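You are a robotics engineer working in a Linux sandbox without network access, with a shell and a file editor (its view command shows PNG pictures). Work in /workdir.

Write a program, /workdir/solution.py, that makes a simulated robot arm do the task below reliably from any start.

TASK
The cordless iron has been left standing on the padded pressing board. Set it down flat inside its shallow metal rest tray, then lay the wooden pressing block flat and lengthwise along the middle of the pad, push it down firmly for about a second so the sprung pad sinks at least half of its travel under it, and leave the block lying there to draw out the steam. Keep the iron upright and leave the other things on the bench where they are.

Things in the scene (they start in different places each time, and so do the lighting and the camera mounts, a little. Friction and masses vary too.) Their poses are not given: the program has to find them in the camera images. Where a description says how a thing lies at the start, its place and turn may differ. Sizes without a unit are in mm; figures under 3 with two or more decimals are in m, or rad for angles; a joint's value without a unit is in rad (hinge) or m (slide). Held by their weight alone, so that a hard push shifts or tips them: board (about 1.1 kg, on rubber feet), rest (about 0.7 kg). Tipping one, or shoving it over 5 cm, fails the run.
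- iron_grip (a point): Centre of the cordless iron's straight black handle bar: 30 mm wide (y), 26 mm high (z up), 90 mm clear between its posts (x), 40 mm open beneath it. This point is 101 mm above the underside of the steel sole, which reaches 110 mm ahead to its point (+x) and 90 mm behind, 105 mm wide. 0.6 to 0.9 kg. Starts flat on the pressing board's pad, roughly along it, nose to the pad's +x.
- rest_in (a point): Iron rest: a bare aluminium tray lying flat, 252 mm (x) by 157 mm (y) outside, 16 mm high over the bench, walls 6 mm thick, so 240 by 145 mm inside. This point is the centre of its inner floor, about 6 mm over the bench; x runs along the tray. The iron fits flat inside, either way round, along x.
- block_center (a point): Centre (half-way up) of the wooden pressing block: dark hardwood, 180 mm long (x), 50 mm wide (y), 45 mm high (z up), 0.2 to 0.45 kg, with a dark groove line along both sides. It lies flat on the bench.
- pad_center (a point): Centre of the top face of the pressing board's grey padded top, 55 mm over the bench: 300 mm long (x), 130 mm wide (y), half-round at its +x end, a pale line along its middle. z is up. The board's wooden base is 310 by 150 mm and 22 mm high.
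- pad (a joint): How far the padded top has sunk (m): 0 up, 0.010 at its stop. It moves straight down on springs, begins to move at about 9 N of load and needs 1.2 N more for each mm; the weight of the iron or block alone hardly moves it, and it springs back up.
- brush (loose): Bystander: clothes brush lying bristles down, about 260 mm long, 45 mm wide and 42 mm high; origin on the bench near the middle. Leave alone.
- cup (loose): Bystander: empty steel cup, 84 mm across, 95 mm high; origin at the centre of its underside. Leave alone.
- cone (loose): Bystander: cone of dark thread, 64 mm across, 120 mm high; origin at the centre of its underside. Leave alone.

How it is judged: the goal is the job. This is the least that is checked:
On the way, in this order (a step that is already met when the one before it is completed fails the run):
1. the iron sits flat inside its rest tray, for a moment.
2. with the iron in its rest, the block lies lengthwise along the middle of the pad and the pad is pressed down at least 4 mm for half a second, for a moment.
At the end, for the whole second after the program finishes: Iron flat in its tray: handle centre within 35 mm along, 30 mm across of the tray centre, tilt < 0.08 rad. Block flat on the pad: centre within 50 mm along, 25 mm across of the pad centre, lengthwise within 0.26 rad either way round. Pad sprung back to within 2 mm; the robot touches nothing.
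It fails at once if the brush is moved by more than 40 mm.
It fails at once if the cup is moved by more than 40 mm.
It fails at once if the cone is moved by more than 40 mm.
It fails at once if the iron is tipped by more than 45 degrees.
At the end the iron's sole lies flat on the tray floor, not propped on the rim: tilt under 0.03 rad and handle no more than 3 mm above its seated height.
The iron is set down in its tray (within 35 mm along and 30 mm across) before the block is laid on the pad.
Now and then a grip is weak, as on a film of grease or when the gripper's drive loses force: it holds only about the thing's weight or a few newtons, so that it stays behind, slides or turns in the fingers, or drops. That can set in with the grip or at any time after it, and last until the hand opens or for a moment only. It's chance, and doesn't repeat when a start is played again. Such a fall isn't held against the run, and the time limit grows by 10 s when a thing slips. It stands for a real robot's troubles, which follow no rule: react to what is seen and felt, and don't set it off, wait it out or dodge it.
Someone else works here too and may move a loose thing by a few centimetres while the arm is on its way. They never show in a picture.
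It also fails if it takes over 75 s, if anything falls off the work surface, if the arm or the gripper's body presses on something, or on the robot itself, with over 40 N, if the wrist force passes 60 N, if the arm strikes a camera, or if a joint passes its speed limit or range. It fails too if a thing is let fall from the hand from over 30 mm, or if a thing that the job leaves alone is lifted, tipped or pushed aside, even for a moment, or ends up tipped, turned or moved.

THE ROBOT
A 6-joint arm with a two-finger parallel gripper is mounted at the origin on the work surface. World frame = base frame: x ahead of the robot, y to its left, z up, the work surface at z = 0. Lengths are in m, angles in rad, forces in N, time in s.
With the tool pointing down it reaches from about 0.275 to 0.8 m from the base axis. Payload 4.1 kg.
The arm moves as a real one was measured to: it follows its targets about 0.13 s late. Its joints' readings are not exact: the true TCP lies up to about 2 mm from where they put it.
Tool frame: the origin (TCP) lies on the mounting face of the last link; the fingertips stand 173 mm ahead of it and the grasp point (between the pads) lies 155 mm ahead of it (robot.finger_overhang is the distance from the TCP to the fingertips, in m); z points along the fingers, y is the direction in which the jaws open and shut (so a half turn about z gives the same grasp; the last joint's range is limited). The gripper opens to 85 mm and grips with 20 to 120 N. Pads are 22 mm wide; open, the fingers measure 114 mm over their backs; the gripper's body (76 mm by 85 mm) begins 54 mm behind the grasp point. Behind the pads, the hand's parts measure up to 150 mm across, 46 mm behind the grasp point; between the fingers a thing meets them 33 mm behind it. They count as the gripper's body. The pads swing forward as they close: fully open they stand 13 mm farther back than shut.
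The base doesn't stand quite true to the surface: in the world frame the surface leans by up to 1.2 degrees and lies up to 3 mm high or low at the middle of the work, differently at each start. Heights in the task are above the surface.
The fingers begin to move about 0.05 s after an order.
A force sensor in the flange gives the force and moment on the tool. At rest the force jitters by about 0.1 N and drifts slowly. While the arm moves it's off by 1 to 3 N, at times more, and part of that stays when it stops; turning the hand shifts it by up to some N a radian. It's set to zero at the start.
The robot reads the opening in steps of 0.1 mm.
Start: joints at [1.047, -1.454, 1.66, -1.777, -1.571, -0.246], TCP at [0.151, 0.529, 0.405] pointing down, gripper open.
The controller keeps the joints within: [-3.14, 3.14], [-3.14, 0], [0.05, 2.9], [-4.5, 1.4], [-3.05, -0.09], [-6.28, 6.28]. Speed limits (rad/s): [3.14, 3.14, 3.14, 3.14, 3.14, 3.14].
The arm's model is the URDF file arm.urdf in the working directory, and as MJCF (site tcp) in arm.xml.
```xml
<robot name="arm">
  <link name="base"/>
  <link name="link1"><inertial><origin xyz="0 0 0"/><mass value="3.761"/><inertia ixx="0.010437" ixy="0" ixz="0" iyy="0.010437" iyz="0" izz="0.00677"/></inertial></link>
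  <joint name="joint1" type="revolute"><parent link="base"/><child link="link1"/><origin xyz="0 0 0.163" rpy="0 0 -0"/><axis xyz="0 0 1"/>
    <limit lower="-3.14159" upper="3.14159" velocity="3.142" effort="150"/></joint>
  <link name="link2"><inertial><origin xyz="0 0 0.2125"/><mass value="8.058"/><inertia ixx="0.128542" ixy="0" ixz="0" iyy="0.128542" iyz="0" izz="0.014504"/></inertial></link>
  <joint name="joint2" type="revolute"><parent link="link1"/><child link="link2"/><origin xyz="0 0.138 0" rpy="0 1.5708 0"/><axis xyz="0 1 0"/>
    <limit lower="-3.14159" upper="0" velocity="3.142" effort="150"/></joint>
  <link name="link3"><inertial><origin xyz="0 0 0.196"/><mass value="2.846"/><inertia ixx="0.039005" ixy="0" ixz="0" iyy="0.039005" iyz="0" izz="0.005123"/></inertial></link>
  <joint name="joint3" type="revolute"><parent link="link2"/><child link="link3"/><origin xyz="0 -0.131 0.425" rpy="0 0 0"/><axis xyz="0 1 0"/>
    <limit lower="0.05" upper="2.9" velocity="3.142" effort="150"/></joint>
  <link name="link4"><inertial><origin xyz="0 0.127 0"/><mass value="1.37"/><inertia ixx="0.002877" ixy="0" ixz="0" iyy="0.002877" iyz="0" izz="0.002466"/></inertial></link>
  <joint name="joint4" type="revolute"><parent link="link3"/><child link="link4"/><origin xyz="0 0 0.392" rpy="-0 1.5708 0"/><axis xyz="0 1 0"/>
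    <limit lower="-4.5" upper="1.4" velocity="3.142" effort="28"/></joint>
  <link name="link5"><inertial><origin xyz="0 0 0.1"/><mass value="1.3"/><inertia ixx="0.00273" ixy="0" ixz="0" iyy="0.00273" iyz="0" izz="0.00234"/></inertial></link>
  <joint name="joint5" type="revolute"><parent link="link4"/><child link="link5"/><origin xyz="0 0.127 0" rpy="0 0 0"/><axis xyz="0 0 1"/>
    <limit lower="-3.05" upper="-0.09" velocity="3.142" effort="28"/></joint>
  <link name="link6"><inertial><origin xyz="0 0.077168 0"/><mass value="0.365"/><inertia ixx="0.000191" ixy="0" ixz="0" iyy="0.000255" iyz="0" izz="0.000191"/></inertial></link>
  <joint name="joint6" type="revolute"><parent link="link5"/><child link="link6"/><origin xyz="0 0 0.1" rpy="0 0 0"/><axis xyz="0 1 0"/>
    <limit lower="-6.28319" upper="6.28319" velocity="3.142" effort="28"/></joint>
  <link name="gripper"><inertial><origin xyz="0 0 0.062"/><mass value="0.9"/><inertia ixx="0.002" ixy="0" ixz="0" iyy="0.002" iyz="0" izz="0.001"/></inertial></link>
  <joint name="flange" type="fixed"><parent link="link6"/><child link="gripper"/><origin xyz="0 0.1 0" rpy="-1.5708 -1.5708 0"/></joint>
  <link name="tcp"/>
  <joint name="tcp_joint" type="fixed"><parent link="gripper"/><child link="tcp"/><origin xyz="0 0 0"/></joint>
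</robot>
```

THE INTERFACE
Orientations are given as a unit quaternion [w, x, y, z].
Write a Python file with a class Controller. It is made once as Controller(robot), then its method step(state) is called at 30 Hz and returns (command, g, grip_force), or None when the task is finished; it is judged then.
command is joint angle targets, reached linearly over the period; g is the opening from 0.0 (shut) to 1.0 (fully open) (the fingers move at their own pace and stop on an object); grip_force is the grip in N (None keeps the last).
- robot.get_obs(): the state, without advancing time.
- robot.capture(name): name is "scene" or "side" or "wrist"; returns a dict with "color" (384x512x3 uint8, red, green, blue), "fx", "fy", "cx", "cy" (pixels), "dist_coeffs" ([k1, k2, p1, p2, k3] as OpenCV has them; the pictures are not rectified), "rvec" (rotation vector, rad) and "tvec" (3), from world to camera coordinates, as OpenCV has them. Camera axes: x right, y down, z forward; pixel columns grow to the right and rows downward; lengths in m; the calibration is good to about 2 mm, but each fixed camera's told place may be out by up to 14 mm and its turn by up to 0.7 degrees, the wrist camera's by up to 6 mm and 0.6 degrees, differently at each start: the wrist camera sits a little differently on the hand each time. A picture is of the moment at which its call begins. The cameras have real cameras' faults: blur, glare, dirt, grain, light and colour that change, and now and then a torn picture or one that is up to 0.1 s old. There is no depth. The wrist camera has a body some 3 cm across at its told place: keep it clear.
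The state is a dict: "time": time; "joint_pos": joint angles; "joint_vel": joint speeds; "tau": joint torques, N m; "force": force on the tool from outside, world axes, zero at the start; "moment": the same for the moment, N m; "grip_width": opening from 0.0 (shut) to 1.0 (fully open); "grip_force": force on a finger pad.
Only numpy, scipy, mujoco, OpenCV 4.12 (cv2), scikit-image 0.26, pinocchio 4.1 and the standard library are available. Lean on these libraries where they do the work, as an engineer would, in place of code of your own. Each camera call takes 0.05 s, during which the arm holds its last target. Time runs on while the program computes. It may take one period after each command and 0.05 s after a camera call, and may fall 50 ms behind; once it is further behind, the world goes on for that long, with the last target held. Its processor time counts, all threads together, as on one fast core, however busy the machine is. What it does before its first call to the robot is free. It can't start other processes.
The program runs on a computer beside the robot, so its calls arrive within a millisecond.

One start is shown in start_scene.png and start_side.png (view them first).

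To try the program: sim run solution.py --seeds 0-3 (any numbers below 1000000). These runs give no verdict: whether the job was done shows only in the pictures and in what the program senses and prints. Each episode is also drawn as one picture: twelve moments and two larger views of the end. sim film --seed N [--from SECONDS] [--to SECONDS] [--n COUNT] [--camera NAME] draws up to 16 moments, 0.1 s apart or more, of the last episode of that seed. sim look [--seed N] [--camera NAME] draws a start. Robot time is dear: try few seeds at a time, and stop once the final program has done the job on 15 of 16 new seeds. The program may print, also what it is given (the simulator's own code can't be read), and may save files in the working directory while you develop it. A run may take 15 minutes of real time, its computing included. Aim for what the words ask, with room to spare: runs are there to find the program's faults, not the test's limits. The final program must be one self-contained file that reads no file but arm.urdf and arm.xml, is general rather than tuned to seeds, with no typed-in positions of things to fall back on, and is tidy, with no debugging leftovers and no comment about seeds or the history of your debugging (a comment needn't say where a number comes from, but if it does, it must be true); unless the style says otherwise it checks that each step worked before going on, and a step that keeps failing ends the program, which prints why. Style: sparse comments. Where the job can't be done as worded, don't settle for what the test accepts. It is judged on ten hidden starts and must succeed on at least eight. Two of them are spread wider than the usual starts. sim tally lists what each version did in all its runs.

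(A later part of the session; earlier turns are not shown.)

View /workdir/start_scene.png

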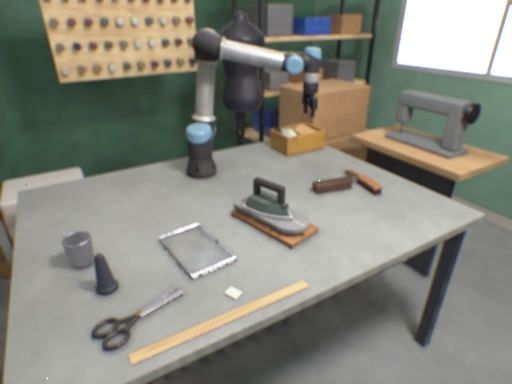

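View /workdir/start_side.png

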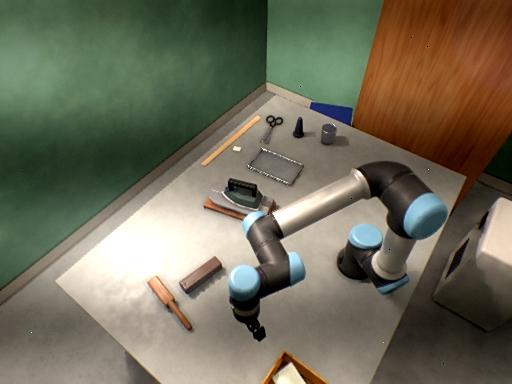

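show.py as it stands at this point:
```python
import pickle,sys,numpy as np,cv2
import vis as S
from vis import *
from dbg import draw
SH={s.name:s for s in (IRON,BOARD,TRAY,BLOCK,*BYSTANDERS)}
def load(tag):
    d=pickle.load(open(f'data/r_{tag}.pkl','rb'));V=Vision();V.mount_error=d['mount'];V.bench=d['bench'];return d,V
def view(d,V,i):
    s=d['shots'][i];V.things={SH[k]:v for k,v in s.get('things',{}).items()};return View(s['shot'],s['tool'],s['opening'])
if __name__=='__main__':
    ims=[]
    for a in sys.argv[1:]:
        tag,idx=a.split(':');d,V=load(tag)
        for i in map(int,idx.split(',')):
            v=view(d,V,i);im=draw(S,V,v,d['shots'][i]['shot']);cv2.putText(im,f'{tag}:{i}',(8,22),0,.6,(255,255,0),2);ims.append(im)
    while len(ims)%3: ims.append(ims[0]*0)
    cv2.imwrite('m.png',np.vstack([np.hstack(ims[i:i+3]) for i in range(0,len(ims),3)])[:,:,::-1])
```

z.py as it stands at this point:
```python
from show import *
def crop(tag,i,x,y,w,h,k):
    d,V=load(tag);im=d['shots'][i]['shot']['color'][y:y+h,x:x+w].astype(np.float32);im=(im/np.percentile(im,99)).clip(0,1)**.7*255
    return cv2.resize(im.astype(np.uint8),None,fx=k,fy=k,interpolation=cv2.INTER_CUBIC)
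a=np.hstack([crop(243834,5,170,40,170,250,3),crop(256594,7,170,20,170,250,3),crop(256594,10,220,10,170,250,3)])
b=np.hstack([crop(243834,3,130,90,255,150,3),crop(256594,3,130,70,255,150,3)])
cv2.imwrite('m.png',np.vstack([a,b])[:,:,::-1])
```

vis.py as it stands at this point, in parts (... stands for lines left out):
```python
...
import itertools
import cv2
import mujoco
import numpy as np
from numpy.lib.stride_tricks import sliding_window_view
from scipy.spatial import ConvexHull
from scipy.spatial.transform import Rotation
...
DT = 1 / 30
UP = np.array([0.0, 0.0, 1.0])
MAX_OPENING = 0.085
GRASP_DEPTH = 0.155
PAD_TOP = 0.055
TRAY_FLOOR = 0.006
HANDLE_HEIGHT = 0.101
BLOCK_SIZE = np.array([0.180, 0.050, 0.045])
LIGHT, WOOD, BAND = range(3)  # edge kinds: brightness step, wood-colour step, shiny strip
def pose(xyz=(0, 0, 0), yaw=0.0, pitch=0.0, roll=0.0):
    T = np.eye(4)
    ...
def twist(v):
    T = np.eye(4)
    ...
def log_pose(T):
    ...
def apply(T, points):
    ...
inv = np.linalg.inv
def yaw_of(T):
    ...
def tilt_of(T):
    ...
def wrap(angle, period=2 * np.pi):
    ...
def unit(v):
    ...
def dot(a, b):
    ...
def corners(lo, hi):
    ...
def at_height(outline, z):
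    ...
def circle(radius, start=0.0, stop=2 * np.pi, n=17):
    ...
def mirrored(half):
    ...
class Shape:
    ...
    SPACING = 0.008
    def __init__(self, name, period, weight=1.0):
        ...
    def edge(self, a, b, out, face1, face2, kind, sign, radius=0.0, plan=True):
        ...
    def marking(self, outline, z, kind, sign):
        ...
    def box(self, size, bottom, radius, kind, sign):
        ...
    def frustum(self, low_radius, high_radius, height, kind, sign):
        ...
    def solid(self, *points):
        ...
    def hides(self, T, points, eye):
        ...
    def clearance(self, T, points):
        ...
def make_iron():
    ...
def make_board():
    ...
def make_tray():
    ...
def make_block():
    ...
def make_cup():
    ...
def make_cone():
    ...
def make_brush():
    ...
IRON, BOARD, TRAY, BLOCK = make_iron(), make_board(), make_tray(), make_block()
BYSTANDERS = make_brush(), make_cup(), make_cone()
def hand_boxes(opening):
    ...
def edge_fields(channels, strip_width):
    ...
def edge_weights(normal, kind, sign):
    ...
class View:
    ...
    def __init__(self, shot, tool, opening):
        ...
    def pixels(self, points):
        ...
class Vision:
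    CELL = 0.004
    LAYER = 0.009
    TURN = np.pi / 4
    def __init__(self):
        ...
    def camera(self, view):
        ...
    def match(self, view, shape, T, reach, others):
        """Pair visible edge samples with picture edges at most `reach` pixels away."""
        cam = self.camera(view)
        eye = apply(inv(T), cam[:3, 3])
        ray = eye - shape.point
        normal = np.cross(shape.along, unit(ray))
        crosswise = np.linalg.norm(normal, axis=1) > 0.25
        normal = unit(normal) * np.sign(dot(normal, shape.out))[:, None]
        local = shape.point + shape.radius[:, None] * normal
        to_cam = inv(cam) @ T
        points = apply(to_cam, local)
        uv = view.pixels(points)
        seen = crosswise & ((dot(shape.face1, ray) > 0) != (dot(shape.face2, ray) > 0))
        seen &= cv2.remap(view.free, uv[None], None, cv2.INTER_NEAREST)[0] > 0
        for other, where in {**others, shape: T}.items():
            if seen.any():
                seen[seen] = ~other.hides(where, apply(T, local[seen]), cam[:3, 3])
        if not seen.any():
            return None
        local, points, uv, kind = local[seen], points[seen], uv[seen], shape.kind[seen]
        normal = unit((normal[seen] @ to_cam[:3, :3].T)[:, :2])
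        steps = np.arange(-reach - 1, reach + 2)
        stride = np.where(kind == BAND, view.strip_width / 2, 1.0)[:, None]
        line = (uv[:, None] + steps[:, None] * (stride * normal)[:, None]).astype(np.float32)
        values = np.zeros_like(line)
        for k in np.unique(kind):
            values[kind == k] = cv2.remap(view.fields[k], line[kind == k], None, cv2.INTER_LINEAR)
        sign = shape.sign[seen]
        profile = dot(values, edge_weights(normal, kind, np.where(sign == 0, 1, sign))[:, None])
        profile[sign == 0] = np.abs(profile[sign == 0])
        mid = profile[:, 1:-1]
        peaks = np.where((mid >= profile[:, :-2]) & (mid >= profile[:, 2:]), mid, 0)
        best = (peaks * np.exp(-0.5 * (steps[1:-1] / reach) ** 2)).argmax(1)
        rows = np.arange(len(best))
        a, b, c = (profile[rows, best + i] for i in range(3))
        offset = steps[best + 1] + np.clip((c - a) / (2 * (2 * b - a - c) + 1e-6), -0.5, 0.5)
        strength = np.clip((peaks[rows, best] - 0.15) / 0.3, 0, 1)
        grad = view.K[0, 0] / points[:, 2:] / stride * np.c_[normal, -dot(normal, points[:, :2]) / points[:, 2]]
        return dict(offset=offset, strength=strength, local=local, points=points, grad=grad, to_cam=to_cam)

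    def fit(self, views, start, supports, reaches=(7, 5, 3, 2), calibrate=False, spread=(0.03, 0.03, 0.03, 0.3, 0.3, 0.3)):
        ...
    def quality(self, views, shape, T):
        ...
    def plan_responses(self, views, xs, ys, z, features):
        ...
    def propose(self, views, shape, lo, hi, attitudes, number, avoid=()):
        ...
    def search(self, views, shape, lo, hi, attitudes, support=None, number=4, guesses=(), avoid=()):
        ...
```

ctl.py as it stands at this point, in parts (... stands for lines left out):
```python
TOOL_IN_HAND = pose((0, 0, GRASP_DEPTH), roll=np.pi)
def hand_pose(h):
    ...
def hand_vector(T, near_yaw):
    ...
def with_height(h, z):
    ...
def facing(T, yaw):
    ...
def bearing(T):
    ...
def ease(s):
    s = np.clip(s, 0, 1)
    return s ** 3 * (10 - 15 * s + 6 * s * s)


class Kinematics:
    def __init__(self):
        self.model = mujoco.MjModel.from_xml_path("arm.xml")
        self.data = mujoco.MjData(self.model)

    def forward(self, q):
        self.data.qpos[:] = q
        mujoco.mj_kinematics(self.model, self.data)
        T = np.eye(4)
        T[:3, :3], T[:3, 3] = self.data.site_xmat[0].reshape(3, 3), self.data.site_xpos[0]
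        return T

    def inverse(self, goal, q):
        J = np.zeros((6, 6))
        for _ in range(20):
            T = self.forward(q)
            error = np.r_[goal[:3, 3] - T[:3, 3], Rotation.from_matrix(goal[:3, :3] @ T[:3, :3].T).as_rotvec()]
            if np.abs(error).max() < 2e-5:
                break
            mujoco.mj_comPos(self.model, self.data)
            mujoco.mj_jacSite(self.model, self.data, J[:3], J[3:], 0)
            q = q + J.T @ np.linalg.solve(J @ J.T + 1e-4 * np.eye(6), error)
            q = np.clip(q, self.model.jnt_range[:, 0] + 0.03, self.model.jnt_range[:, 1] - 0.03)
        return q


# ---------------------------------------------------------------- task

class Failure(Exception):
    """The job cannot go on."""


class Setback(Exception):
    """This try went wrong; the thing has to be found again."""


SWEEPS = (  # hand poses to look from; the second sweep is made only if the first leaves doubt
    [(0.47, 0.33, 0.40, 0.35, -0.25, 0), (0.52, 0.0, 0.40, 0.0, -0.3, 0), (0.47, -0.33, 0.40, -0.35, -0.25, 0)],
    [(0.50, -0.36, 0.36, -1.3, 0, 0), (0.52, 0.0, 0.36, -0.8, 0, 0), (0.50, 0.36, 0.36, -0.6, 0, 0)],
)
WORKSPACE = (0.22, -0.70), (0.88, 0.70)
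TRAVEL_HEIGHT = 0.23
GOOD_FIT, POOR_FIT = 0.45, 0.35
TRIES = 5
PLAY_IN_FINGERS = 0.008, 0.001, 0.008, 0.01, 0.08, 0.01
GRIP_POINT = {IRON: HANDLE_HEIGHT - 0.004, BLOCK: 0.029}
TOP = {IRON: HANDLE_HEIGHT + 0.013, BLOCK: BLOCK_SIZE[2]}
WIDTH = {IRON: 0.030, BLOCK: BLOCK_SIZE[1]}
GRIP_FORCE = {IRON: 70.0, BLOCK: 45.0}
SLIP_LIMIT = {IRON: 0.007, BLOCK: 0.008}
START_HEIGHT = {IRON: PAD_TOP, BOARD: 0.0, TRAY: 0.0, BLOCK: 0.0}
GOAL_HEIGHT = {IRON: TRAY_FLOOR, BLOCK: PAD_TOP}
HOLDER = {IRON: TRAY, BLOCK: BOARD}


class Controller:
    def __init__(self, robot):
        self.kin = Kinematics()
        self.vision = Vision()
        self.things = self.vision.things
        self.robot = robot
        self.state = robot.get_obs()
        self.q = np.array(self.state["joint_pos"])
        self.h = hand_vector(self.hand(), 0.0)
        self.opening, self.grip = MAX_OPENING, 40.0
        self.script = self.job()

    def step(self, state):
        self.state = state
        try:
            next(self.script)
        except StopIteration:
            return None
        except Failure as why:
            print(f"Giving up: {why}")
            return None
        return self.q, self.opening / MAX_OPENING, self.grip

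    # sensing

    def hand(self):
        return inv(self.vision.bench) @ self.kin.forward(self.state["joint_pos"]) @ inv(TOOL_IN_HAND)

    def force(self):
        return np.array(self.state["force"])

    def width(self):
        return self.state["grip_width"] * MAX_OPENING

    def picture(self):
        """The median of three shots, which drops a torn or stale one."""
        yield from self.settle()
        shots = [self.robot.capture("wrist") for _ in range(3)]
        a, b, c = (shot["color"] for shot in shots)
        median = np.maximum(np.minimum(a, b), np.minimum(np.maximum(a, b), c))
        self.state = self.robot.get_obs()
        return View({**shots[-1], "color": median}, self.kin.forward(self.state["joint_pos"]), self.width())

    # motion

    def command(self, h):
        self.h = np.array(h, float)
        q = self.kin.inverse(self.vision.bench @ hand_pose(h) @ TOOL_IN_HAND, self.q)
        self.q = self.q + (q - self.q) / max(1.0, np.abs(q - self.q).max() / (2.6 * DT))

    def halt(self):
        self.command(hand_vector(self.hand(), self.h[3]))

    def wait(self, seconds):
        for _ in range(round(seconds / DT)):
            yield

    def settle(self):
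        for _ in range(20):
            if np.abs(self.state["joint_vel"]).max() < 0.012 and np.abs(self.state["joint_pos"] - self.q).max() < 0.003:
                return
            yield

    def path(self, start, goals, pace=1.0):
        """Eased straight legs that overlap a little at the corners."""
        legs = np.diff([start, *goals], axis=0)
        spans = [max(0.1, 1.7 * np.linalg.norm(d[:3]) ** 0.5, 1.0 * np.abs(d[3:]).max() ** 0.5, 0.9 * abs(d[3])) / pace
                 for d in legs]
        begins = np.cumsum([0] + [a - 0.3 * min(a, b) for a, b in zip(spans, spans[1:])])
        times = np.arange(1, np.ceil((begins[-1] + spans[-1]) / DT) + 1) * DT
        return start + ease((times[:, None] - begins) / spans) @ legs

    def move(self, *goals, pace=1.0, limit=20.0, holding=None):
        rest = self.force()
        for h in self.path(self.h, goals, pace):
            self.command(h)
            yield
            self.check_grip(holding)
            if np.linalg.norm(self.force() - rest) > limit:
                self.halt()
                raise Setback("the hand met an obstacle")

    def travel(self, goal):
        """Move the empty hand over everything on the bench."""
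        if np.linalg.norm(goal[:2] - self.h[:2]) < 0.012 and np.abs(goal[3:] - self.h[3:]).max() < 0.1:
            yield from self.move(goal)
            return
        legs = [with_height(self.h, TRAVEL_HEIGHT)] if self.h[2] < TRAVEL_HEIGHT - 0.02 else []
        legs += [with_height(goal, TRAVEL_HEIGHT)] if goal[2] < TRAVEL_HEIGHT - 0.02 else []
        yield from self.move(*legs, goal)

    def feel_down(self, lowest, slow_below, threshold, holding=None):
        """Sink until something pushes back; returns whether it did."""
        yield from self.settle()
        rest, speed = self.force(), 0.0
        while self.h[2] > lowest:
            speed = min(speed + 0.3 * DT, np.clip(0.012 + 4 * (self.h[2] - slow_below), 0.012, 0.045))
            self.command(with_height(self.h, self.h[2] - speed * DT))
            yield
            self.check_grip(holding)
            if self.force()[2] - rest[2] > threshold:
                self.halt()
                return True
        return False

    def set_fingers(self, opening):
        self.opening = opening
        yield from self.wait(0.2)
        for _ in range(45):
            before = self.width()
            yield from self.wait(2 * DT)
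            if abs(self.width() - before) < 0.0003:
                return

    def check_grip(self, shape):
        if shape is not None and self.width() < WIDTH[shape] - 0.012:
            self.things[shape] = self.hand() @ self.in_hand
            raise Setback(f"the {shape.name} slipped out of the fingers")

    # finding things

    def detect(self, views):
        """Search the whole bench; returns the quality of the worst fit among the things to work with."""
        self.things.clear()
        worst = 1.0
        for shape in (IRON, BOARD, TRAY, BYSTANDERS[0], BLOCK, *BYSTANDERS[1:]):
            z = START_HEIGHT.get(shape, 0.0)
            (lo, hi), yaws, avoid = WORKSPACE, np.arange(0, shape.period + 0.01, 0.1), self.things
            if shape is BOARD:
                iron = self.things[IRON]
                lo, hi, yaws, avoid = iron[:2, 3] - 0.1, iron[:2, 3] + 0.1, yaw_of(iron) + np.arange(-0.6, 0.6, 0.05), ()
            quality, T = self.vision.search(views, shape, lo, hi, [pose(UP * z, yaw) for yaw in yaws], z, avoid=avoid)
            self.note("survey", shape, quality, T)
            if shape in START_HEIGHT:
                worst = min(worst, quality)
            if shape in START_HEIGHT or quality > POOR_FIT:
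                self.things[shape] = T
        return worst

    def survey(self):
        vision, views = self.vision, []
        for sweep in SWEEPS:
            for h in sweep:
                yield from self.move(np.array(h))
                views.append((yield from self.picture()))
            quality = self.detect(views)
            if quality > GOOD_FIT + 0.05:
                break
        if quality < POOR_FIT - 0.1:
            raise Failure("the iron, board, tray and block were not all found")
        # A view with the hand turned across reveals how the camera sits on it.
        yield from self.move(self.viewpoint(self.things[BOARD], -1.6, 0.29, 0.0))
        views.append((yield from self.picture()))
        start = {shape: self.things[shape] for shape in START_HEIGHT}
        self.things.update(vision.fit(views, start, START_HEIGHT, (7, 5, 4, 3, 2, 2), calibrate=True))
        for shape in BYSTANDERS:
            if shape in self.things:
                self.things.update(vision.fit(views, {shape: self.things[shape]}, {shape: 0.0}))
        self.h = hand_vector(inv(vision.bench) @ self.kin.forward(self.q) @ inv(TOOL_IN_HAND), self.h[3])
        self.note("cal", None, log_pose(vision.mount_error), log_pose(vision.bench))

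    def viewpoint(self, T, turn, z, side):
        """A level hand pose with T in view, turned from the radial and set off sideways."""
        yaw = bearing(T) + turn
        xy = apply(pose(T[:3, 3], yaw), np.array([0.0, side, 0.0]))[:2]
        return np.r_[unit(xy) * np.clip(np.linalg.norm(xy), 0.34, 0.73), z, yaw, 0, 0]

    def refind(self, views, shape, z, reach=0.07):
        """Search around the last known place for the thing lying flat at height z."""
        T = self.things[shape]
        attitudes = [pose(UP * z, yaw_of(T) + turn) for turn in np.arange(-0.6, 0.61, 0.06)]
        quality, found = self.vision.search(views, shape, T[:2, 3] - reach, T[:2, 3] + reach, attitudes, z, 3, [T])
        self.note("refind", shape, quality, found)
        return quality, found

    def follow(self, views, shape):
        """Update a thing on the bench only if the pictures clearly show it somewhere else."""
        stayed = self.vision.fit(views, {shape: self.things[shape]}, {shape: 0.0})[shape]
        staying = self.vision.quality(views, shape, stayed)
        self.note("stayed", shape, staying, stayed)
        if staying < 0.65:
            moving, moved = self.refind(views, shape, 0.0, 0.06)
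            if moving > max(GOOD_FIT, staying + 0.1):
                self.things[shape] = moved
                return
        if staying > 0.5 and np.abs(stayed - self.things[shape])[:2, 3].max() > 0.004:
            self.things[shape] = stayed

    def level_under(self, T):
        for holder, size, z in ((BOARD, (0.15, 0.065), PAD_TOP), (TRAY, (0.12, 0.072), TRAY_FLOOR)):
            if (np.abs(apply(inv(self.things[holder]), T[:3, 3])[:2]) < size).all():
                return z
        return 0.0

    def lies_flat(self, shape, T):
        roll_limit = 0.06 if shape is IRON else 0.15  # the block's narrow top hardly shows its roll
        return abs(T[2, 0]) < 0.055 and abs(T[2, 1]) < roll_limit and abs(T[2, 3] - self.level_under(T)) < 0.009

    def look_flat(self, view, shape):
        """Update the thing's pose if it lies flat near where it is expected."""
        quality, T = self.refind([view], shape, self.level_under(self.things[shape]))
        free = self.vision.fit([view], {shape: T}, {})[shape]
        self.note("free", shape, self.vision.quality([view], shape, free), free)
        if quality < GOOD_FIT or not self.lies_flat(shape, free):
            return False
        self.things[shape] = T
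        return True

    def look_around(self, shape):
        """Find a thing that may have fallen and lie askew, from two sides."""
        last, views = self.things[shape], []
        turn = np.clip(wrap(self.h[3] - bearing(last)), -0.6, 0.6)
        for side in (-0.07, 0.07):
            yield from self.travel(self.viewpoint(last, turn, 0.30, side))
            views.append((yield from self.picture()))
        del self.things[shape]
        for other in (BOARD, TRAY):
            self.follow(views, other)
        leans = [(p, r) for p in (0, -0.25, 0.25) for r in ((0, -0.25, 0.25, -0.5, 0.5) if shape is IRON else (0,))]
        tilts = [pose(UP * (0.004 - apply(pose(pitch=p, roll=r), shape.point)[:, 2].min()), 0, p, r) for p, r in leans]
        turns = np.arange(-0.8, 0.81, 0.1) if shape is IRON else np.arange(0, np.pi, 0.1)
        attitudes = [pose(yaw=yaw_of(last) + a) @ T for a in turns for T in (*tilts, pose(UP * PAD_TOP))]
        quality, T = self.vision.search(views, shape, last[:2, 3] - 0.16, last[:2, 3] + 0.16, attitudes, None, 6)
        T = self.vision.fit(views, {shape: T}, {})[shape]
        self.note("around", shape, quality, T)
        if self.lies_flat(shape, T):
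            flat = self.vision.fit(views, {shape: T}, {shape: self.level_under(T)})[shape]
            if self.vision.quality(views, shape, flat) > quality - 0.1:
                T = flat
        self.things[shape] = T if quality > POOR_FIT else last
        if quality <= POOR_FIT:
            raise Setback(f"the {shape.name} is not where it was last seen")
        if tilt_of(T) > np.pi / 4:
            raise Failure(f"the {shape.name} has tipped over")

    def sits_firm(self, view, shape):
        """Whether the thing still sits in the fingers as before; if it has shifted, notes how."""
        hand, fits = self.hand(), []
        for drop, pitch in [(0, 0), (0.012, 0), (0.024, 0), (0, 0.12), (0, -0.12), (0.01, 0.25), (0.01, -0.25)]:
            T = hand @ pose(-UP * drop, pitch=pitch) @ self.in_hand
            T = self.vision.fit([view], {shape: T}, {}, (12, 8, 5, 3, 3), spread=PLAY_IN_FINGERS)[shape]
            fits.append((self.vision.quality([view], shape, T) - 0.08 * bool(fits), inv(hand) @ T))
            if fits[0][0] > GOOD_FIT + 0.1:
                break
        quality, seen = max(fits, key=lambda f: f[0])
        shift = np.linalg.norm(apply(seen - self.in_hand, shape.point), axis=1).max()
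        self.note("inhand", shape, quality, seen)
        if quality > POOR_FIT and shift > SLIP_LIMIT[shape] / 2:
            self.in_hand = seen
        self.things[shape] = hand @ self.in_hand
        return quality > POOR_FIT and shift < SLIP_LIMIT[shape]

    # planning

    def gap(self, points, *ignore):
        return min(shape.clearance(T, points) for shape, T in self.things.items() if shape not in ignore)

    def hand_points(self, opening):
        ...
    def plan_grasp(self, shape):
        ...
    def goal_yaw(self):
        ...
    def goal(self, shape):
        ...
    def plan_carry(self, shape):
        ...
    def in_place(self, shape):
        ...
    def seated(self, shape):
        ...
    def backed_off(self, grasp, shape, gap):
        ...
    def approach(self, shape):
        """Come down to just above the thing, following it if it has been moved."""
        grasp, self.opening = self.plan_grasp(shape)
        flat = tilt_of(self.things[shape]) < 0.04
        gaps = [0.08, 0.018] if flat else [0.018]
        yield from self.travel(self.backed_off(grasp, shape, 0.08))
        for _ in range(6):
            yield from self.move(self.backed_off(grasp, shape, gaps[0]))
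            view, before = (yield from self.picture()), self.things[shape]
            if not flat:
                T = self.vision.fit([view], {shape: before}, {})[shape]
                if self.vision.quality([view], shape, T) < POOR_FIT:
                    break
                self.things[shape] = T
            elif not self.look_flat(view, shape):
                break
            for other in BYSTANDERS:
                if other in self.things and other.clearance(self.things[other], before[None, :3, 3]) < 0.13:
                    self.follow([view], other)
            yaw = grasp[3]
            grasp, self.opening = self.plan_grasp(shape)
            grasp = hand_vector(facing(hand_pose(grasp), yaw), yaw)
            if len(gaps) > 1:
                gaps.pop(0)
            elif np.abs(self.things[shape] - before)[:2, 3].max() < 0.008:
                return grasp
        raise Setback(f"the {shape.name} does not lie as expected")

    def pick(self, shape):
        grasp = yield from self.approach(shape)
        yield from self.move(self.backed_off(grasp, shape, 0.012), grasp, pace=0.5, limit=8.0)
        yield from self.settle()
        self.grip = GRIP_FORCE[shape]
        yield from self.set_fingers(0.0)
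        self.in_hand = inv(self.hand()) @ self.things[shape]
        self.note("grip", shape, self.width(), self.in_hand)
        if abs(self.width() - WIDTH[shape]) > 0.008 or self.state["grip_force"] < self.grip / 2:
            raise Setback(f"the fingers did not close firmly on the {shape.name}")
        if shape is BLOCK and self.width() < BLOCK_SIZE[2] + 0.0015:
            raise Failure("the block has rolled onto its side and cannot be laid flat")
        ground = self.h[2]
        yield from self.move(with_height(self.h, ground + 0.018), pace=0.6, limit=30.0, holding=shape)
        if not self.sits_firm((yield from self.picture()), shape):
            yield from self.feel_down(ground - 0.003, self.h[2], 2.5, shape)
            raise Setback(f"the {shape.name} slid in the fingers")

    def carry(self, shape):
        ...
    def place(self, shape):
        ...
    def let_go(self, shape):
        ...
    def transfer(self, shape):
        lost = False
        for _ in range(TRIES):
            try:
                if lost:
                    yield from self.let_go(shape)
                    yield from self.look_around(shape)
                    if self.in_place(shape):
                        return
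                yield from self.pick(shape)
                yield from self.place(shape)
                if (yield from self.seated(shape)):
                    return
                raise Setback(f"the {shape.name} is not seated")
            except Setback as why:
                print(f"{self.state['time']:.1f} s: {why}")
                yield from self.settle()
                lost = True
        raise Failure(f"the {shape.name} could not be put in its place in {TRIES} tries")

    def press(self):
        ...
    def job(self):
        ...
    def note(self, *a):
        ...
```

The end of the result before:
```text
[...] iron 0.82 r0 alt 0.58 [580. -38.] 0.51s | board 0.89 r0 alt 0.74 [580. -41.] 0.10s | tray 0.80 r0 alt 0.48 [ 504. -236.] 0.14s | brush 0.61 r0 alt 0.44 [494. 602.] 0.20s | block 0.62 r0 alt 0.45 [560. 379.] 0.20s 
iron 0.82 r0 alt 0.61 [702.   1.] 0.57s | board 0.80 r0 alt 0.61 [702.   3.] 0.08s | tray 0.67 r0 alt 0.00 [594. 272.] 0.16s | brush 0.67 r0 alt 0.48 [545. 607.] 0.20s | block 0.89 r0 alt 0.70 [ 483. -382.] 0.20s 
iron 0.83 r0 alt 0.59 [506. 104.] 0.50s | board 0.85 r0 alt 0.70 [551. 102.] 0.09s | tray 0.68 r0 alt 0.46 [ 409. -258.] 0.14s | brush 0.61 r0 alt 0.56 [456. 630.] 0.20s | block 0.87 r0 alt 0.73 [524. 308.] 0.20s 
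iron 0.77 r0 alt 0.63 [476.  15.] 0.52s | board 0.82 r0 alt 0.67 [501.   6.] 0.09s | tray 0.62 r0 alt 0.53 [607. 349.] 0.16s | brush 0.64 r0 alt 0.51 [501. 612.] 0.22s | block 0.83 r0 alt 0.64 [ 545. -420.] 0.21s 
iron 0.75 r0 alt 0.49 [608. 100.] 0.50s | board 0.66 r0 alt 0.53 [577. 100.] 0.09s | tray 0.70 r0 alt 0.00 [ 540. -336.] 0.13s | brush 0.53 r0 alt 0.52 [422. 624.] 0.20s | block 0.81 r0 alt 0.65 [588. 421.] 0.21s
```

```bash
cd /workdir; cat > z.py <<'E'
from show import *
np.set_printoptions(precision=1,suppress=True,linewidth=200)
d,V=load(226741);ims=[]
for i in (2,17,18,21,22,3):
    v=view(d,V,i);V.things[BLOCK]=T=pose((.567,-.3403,0),1.512)
    F=V.fit([v],{BLOCK:T},{BLOCK:0})[BLOCK];print(i,V.quality([v],BLOCK,F),F[:3,3]*1000,yaw_of(F),v.tool[:3,3])
    ims.append(draw(S,V,v,d['shots'][i]['shot']))
cv2.imwrite('m.png',np.vstack([np.hstack(ims[:3]),np.hstack(ims[3:])])[:,:,::-1])
E
python z.py
```

View /workdir/m.png

```text
2 0.872914795766654 [ 568.  -341.3   -0.1] 1.5120099757212524 [ 0.4 -0.3  0.6]
17 0.6200414021657715 [ 567.3 -341.1   -0. ] 1.510276984595332 [ 0.6 -0.4  0.5]
18 0.5601258203468297 [ 567.  -340.8   -0.1] 1.503992132447227 [ 0.6 -0.3  0.5]
21 0.6458791052833626 [ 566. -341.   -0.] 1.5063028983358833 [ 0.6 -0.4  0.5]
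22 0.5669605272146521 [ 565.9 -340.7   -0.1] 1.5027490183474654 [ 0.6 -0.3  0.5]
3 0.0 [ 567.  -340.3    0. ] 1.512 [0.6 0.  0.4]
```

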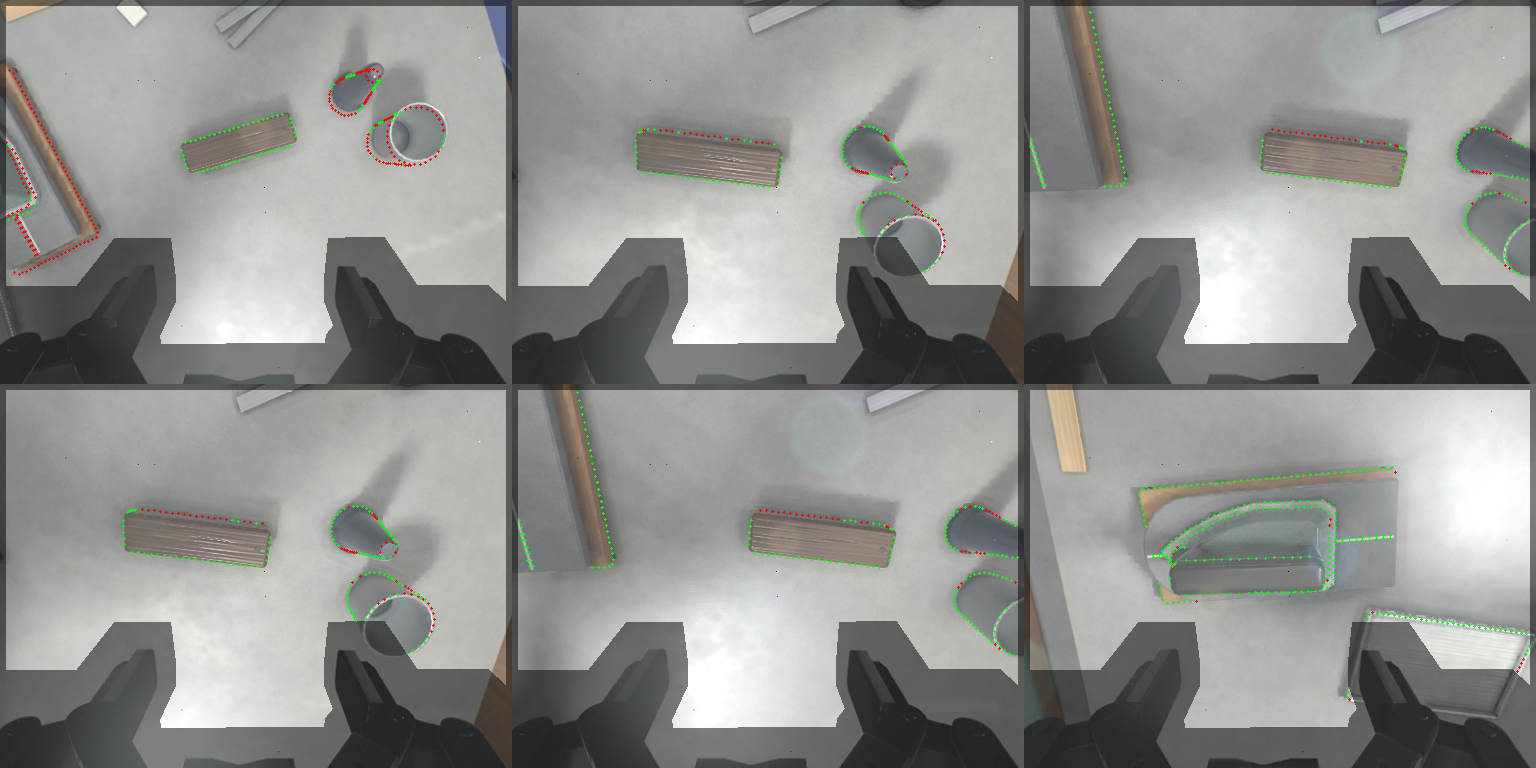

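```bash
cd /workdir; python - <<'E'
def rep(s,a,b):
    assert a in s,a
    return s.replace(a,b)
s=open('vis.py').read()
s=rep(s,"stride = np.where(kind == BAND, view.strip_width / 2, 1.0)[:, None]","stride = np.where(kind == BAND, view.strip_width / 2, np.clip(0.18 / points[:, 2], 1, 2))[:, None]")
open('vis.py','w').write(s)
s=open('ctl.py').read()
s=rep(s,"SLIP_LIMIT = {IRON: 0.007, BLOCK: 0.008}\n","""FLAT_WITHIN = {IRON: (0.03, 0.03), BLOCK: (0.06, 0.2)}  # pitch and roll; the narrow block hardly shows its roll
""")
s=rep(s,"""        roll_limit = 0.06 if shape is IRON else 0.15  # the block's narrow top hardly shows its roll
        return abs(T[2, 0]) < 0.055 and abs(T[2, 1]) < roll_limit and abs""","""        return (np.abs(T[2, :2]) < FLAT_WITHIN[shape]).all() and abs""")
s=rep(s,"""            flat = self.vision.fit(views, {shape: T}, {shape: self.level_under(T)})[shape]
            if self.vision.quality(views, shape, flat) > quality - 0.1:
                T = flat
""","""            T = self.vision.fit(views, {shape: T}, {shape: self.level_under(T)})[shape]
""")
a=s.index("        shift = np.linalg.norm(apply(seen");b=s.index("    # planning")
s=s[:a]+'''        along, _, rise, _, pitch, _ = log_pose(seen @ inv(self.in_hand))
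        shifted = abs(along) > 0.008 or rise < -0.006 or abs(pitch) > FLAT_WITHIN[shape][0] + 0.015
        self.note("inhand", shape, quality, seen)
        if shifted and quality > POOR_FIT:
            self.in_hand = seen
        self.things[shape] = hand @ self.in_hand
        return quality > POOR_FIT and not shifted

'''+s[b:]
s=rep(s,"def pick(self, shape):","def pick(self, shape, insist):")
s=rep(s,"if not self.sits_firm((yield from self.picture()), shape):","if not self.sits_firm((yield from self.picture()), shape) and not insist:")
s=rep(s,"for _ in range(TRIES):","for attempt in range(TRIES):")
s=rep(s,"self.pick(shape)","self.pick(shape, insist=attempt >= 2)")
s=rep(s,"flat = tilt_of(self.things[shape]) < 0.04","flat = self.lies_flat(shape, self.things[shape])")
open('ctl.py','w').write(s)
E
cat > inj.py <<'E'

PLAN={243834:('loose',IRON,.45,9),256594:('off',IRON,0,.032,0),233057:('off',IRON,.034,0,0),229905:('off',BLOCK,0,.082,1.45),
      239088:('loose',BLOCK,.1,.3),238043:('deep',IRON),248279:('loose',IRON,.9,.35),247115:('loose',BLOCK,1.1,.35)}
exec(open('plan.txt').read())
_C2=Controller
class Controller(_C2):
    t0=None;used=False
    def carry(s,shape):
        p=PLAN.get(s.tag,[0,0])
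        if p[0]=='loose' and p[1] is shape and not s.used: s.used=True;s.t0=s.state['time']+p[2];s.t1=s.t0+p[3];s.w=WIDTH[shape]+.003
        yield from super().carry(shape)
    def goal(s,shape):
        h=super().goal(shape);p=PLAN.get(s.tag,[0,0])
        if p[1] is shape and not s.used:
            if p[0]=='off': h[:3]=apply(hand_pose(h),np.array([p[2],p[3],0]));h[3]+=p[4]
            if p[0]=='deep': h[2]-=.025
        return h
    def let_go(s,shape):
        if PLAN.get(s.tag,[0,0])[1] is shape: s.used=True;s.t0=None
        yield from super().let_go(shape)
    def step(s,st):
        o=super().step(st)
        if o and s.t0 and s.t0<st['time']<s.t1: o=(o[0],s.w/.085,o[2])
        return o
E
echo > plan.txt
cat > ri.sh <<'E'
cat vis.py ctl.py hook.py inj.py > faults.py; sim run faults.py --seeds $1 > o.txt; cat o.txt >> all.txt; grep -E "^seed [0-9]*:|peaks|tag| s: |Giving|Done|around|Error|line|inhand|down|grip" o.txt | sed 's/(forces.*limit)//'
E
sh ri.sh 0-7
```

```text
seed 0: ran (47.69 s, 1.94 s of it while the program computed)
  peaks : {'wrist_N': 15.65, 'joint_speed': 0.82}
    tag 243834
    10.9 v5 grip iron 0.029 [ -0.1   0.  -97.1   0.1   0.3  -0. ]
    11.7 v6 inhand iron 0.738 [  0.1   0.6 -97.4  -1.7 -13.8  -3.6]
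    15.5 s: the iron sank in the fingers
    18.4 v8 around iron 0.850 [ 586.7  -68.3   55.4 -287.1    0.8    2.6]
    22.3 v10 grip iron 0.029 [ -0.1   0.  -97.1   0.1   0.3  -0. ]
    23.1 v11 inhand iron 0.732 [  0.1   0.6 -97.   -1.2  -7.1  -3.2]
    25.1 v12 inhand iron 0.644 [  0.1   0.5 -96.2  -0.   -3.7  -2.9]
    28.1 v12 down iron 1.000 [ 538.  -409.4    5.8 -405.9    1.6    0.1]
    34.2 v15 grip block 0.049 [  -0.    -0.2  -29.2 3141.6   -0.     0.5]
    35.0 v16 inhand block 0.734 [   -0.      0.4   -28.1 -3138.7    -4.1     2.3]
    37.3 v17 inhand block 0.756 [   -0.      0.4   -28.1 -3140.1    -6.3     2.4]
    38.7 v17 down block 1.000 [ 582.5  -65.5   54.6 2901.    -0.9    1.1]
    Done after 46.3 s
seed 1: ran (48.32 s, 2.12 s of it while the program computed)
  peaks : {'wrist_N': 25.11, 'joint_speed': 0.82}
    tag 256594
    11.0 v5 grip iron 0.029 [ -0.1   0.1 -97.1   0.1   0.2   0.1]
    11.7 v6 inhand iron 0.755 [ -0.3   0.5 -96.4  -1.2   0.8   2. ]
    13.6 v7 inhand iron 0.745 [ -0.4   0.1 -95.7   1.4   1.7   0.2]
    15.9 v7 down iron 1.000 [520.5 432.8  15.6  31.4   1.9  -1.4]
    17.2 s: the iron is not seated
    20.2 v10 around iron 0.615 [521.6 443.6   1.8  32.2 -46.8 334.8]
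    24.0 v11 grip iron 0.033 [ -0.6   0.2 -97.6  -0.2   1.6   0.6]
    24.7 v12 inhand iron 0.200 [ -0.3  -1.  -89.2  -4.5   0.    0.1]
    26.2 s: the iron slid in the fingers
    29.9 v14 around iron 0.818 [524.3 410.7   5.4 -11.    1.1  -0.1]
    35.0 v16 grip block 0.049 [ -0.1   0.2 -29.2   0.    0.2   0.6]
    35.8 v17 inhand block 0.741 [ -0.    0.6 -29.4  -2.2  -8.2  -0.8]
    38.1 v18 inhand block 0.751 [ -0.    0.5 -28.5  -0.4   1.7  -0.5]
    39.6 v18 down block 1.000 [594.8 142.9  53.4 228.    1.2  -0.1]
    Done after 47.0 s
seed 2: ran (46.0 s, 1.87 s of it while the program computed)
  peaks : {'wrist_N': 16.76, 'joint_speed': 0.82}; upsets: ['rest was moved 19 mm at 12.4 s']
    tag 233057
    10.8 v5 grip iron 0.029 [ -0.1   0.1 -97.2   0.1   0.4   0. ]
    11.5 v6 inhand iron 0.708 [ -0.1   1.  -97.2  -1.3  -2.7  -3.9]
    13.2 v7 inhand iron 0.616 [ -0.6   0.5 -94.1   3.9   6.7  -1.4]
    15.4 v7 down iron 1.000 [ 549.  -251.9   15.2 -270.3    1.2    0.6]
    16.8 s: the iron is not seated
    19.7 v10 around iron 0.746 [ 552.2 -251.3    8.5 -275.6  -62.9    0.7]
    23.1 v11 grip iron 0.029 [ -0.1   0.2 -97.2   0.1   0.4   0.3]
    23.8 v12 inhand iron 0.604 [ -0.3   0.  -98.9   5.7   0.8  -5.1]
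    24.7 v13 inhand iron 0.607 [ -0.2   0.  -98.9   5.8  -0.8  -5.4]
    26.8 v13 down iron 1.000 [ 516.2 -242.8    6.4 -270.3    1.2    0.6]
    32.8 v16 grip block 0.049 [  -0.    -0.1  -29.2 3141.6   -0.1    0.4]
    33.5 v17 inhand block 0.754 [   -0.      0.8   -27.7 -3138.1   -10.8     3.3]
    35.8 v18 inhand block 0.736 [    0.1     0.7   -28.  -3138.5    -5.4     3.1]
    37.2 v18 down block 1.000 [ 584.9  -39.4   54.4 2938.6   -0.4    0.7]
    Done after 44.6 s
seed 3: ran (58.76 s, 2.56 s of it while the program computed)
  peaks : {'wrist_N': 16.07, 'joint_speed': 0.82}; upsets: ['rest was moved 25 mm at 9.1 s']
    tag 229905
    11.2 v5 grip iron 0.029 [ -0.1   0.1 -97.1   0.1   0.2   0.1]
    12.0 v6 inhand iron 0.740 [  -0.1    0.7 -113.5   -4.4   -7.6    0.1]
    12.1 s: the iron slid in the fingers
    14.9 v8 around iron 0.811 [527.9 -73.9  54.6 -13.7 -12.7   2.5]
    18.9 v10 grip iron 0.029 [ -0.1   0.1 -97.1   0.1   0.2   0.1]
    19.6 v11 inhand iron 0.729 [ -0.    0.5 -96.7  -2.6  -7.9  -2. ]
    21.2 v12 inhand iron 0.626 [ -0.3   0.1 -96.    1.5  -5.2  -4.3]
    24.3 v12 down iron 1.000 [ 501.7 -264.2    5.7   -2.3    0.8    0.6]
    30.1 v15 grip block 0.049 [  -0.1   -0.1  -29.2 3141.6   -0.3    0.5]
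    30.9 v16 inhand block 0.780 [   -0.1     0.5   -28.8 -3140.5     1.1     2.6]
    34.3 v17 inhand block 0.593 [    0.3     0.3   -28.8 -3140.     12.4     1.9]
    35.8 v17 down block 1.000 [  566.     10.2    54.6 -1650.1     0.7     0.8]
    37.1 s: the block is not seated
    40.4 v20 around block 0.866 [  565.5   102.2     1.1 -1626.3   -19.7    11.3]
    44.7 v22 grip block 0.049 [   -0.      0.2   -29.2 -3141.6    -0.     -0.6]
    45.5 v23 inhand block 0.593 [    0.      0.4   -28.7 -3140.7     8.3    -0. ]
    48.2 v24 inhand block 0.786 [   -0.1     0.5   -28.6 -3140.6     6.2     0.5]
    49.6 v24 down block 1.000 [  569.1   -71.8    55.  -3100.1     0.1     0.9]
    Done after 57.4 s
seed 4: ran (43.54 s, 2.73 s of it while the program computed)
  peaks : {'wrist_N': 10.02, 'joint_speed': 0.82}
    tag 239088
    10.7 v5 grip iron 0.029 [ -0.1   0.1 -97.2   0.1   0.3   0.1]
    11.4 v6 inhand iron 0.739 [  0.2   0.2 -97.2  -0.2  -0.7  -1.1]
    13.2 v7 inhand iron 0.635 [  0.2   0.3 -98.   -0.9  -2.2  -1. ]
    16.3 v7 down iron 1.000 [583.6 271.    4.8  -9.    1.5   0.5]
    22.4 v10 grip block 0.049 [  0.    0.2 -29.2  -0.   -0.1   0.6]
    23.1 v11 inhand block 0.784 [  0.4   0.5 -29.2  -0.7  -2.6  -0.6]
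    25.4 v12 inhand block 0.625 [ -1.9   0.4 -59.6  15.9  10.6  -0.4]
    27.2 v12 down block 1.000 [ 701.1    1.2   52.6 -207.4    0.3    1.2]
    28.6 s: the block is not seated
    31.5 v15 around block 0.908 [ 691.   -55.4    2.8 -128.6   10.4   -8. ]
    31.5 s: there is no room for the fingers beside the block
    35.0 v17 around block 0.835 [ 690.6  -55.9    2.  -132.9   28.2  -18.4]
    35.0 s: there is no room for the fingers beside the block
    38.4 v19 around block 0.860 [ 690.   -55.2    0.8 3004.4  -48.2   -5.8]
    38.4 s: there is no room for the fingers beside the block
    41.9 v21 around block 0.845 [ 691.   -56.6    2.7 3010.8  -17.2   40.3]
    41.9 s: there is no room for the fingers beside the block
    Giving up: the block could not be put in its place in 5 tries
seed 5: ran (34.17 s, 1.37 s of it while the program computed)
  peaks : {'wrist_N': 37.73, 'joint_speed': 0.82}
    tag 238043
    10.8 v5 grip iron 0.029 [ -0.1   0.  -97.1   0.1   0.3  -0. ]
    11.5 v6 inhand iron 0.757 [  0.1   0.4 -96.9  -2.9  -2.7  -0.6]
    13.5 v7 inhand iron 0.641 [ -0.    0.1 -94.8  -0.4   0.5  -0.6]
    15.4 v7 down iron 1.000 [ 395.2 -253.7    5.3 -211.3    1.7    0.9]
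    21.3 v10 grip block 0.049 [   -0.1    -0.1   -29.2 -3141.6    -0.2     0.4]
    22.0 v11 inhand block 0.767 [  -0.1    0.1  -28.7 3141.2   -4.     1. ]
    24.1 v12 inhand block 0.775 [   0.     0.2  -29.3 3140.2   -4.2    1.3]
    25.5 v12 down block 1.000 [ 546.   102.6   55.4 3035.7   -1.     0.3]
    Done after 32.8 s
seed 6: ran (43.8 s, 1.92 s of it while the program computed)
  peaks : {'wrist_N': 15.8, 'joint_speed': 0.82}
    tag 248279
    10.8 v5 grip iron 0.029 [ -0.1  -0.1 -97.1  -0.    0.3  -0.1]
    11.5 v6 inhand iron 0.671 [ -0.1  -0.3 -97.   -1.    1.8   1.4]
    13.0 s: the iron slipped out of the fingers
    16.0 v8 around iron 0.844 [ 585.9 -142.8   -0.7   60.1    4.2    1.2]
    20.1 v10 grip iron 0.029 [ -0.1  -0.  -97.2  -0.1   0.4   0. ]
    20.8 v11 inhand iron 0.664 [ -0.1  -0.3 -97.8  -1.8   2.2   1.9]
    22.5 v12 inhand iron 0.665 [ -0.   -0.5 -96.5  -0.    2.    1.4]
    24.4 v12 down iron 1.000 [ 530.6 -337.1    6.8  285.5    0.7    1. ]
    30.5 v15 grip block 0.049 [ -0.1  -0.  -29.2  -0.    0.5   0. ]
    31.2 v16 inhand block 0.688 [  0.6  -0.4 -29.8  -1.5   2.2   1.2]
    33.4 v17 inhand block 0.768 [ -0.2  -0.4 -29.7  -1.9   3.1   1.4]
    34.7 v17 down block 1.000 [578.4  99.9  55.3 -62.5   1.5  -0.6]
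    Done after 42.4 s
seed 7: ran (46.19 s, 1.84 s of it while the program computed)
  peaks : {'wrist_N': 16.16, 'joint_speed': 0.82}
    tag 247115
    10.9 v5 grip iron 0.029 [ -0.1   0.  -97.1   0.1   0.3   0. ]
    11.7 v6 inhand iron 0.836 [ -0.1   0.4 -95.9  -0.2  -4.7   0.9]
    13.7 v7 inhand iron 0.719 [ -0.1   0.2 -95.8  -0.3  -4.2   0.1]
    16.7 v7 down iron 1.000 [ 600.7  346.3    6.4 -175.     0.9   -0.1]
    22.9 v10 grip block 0.049 [   -0.1    -0.1   -29.2 -3141.6    -0.4     0.2]
    23.7 v11 inhand block 0.666 [   -0.2     0.3   -29.2 -3140.9    -2.5     1.7]
    25.3 s: the block slipped out of the fingers
    29.0 v13 around block 0.902 [ 545.4 -156.1   -1.3 -822.6    0.9   22.2]
    33.2 v15 grip block 0.049 [ -0.2  -0.  -29.2   0.    0.5  -0.1]
    33.9 v16 inhand block 0.780 [  0.3   0.3 -29.3   0.3  -1.6  -1.4]
    35.9 v17 inhand block 0.746 [  0.3   0.4 -29.4   0.   -3.3  -1.6]
    37.3 v17 down block 1.000 [ 503.6    5.1   55.1 -136.     1.2    0.2]
    Done after 44.8 s
```

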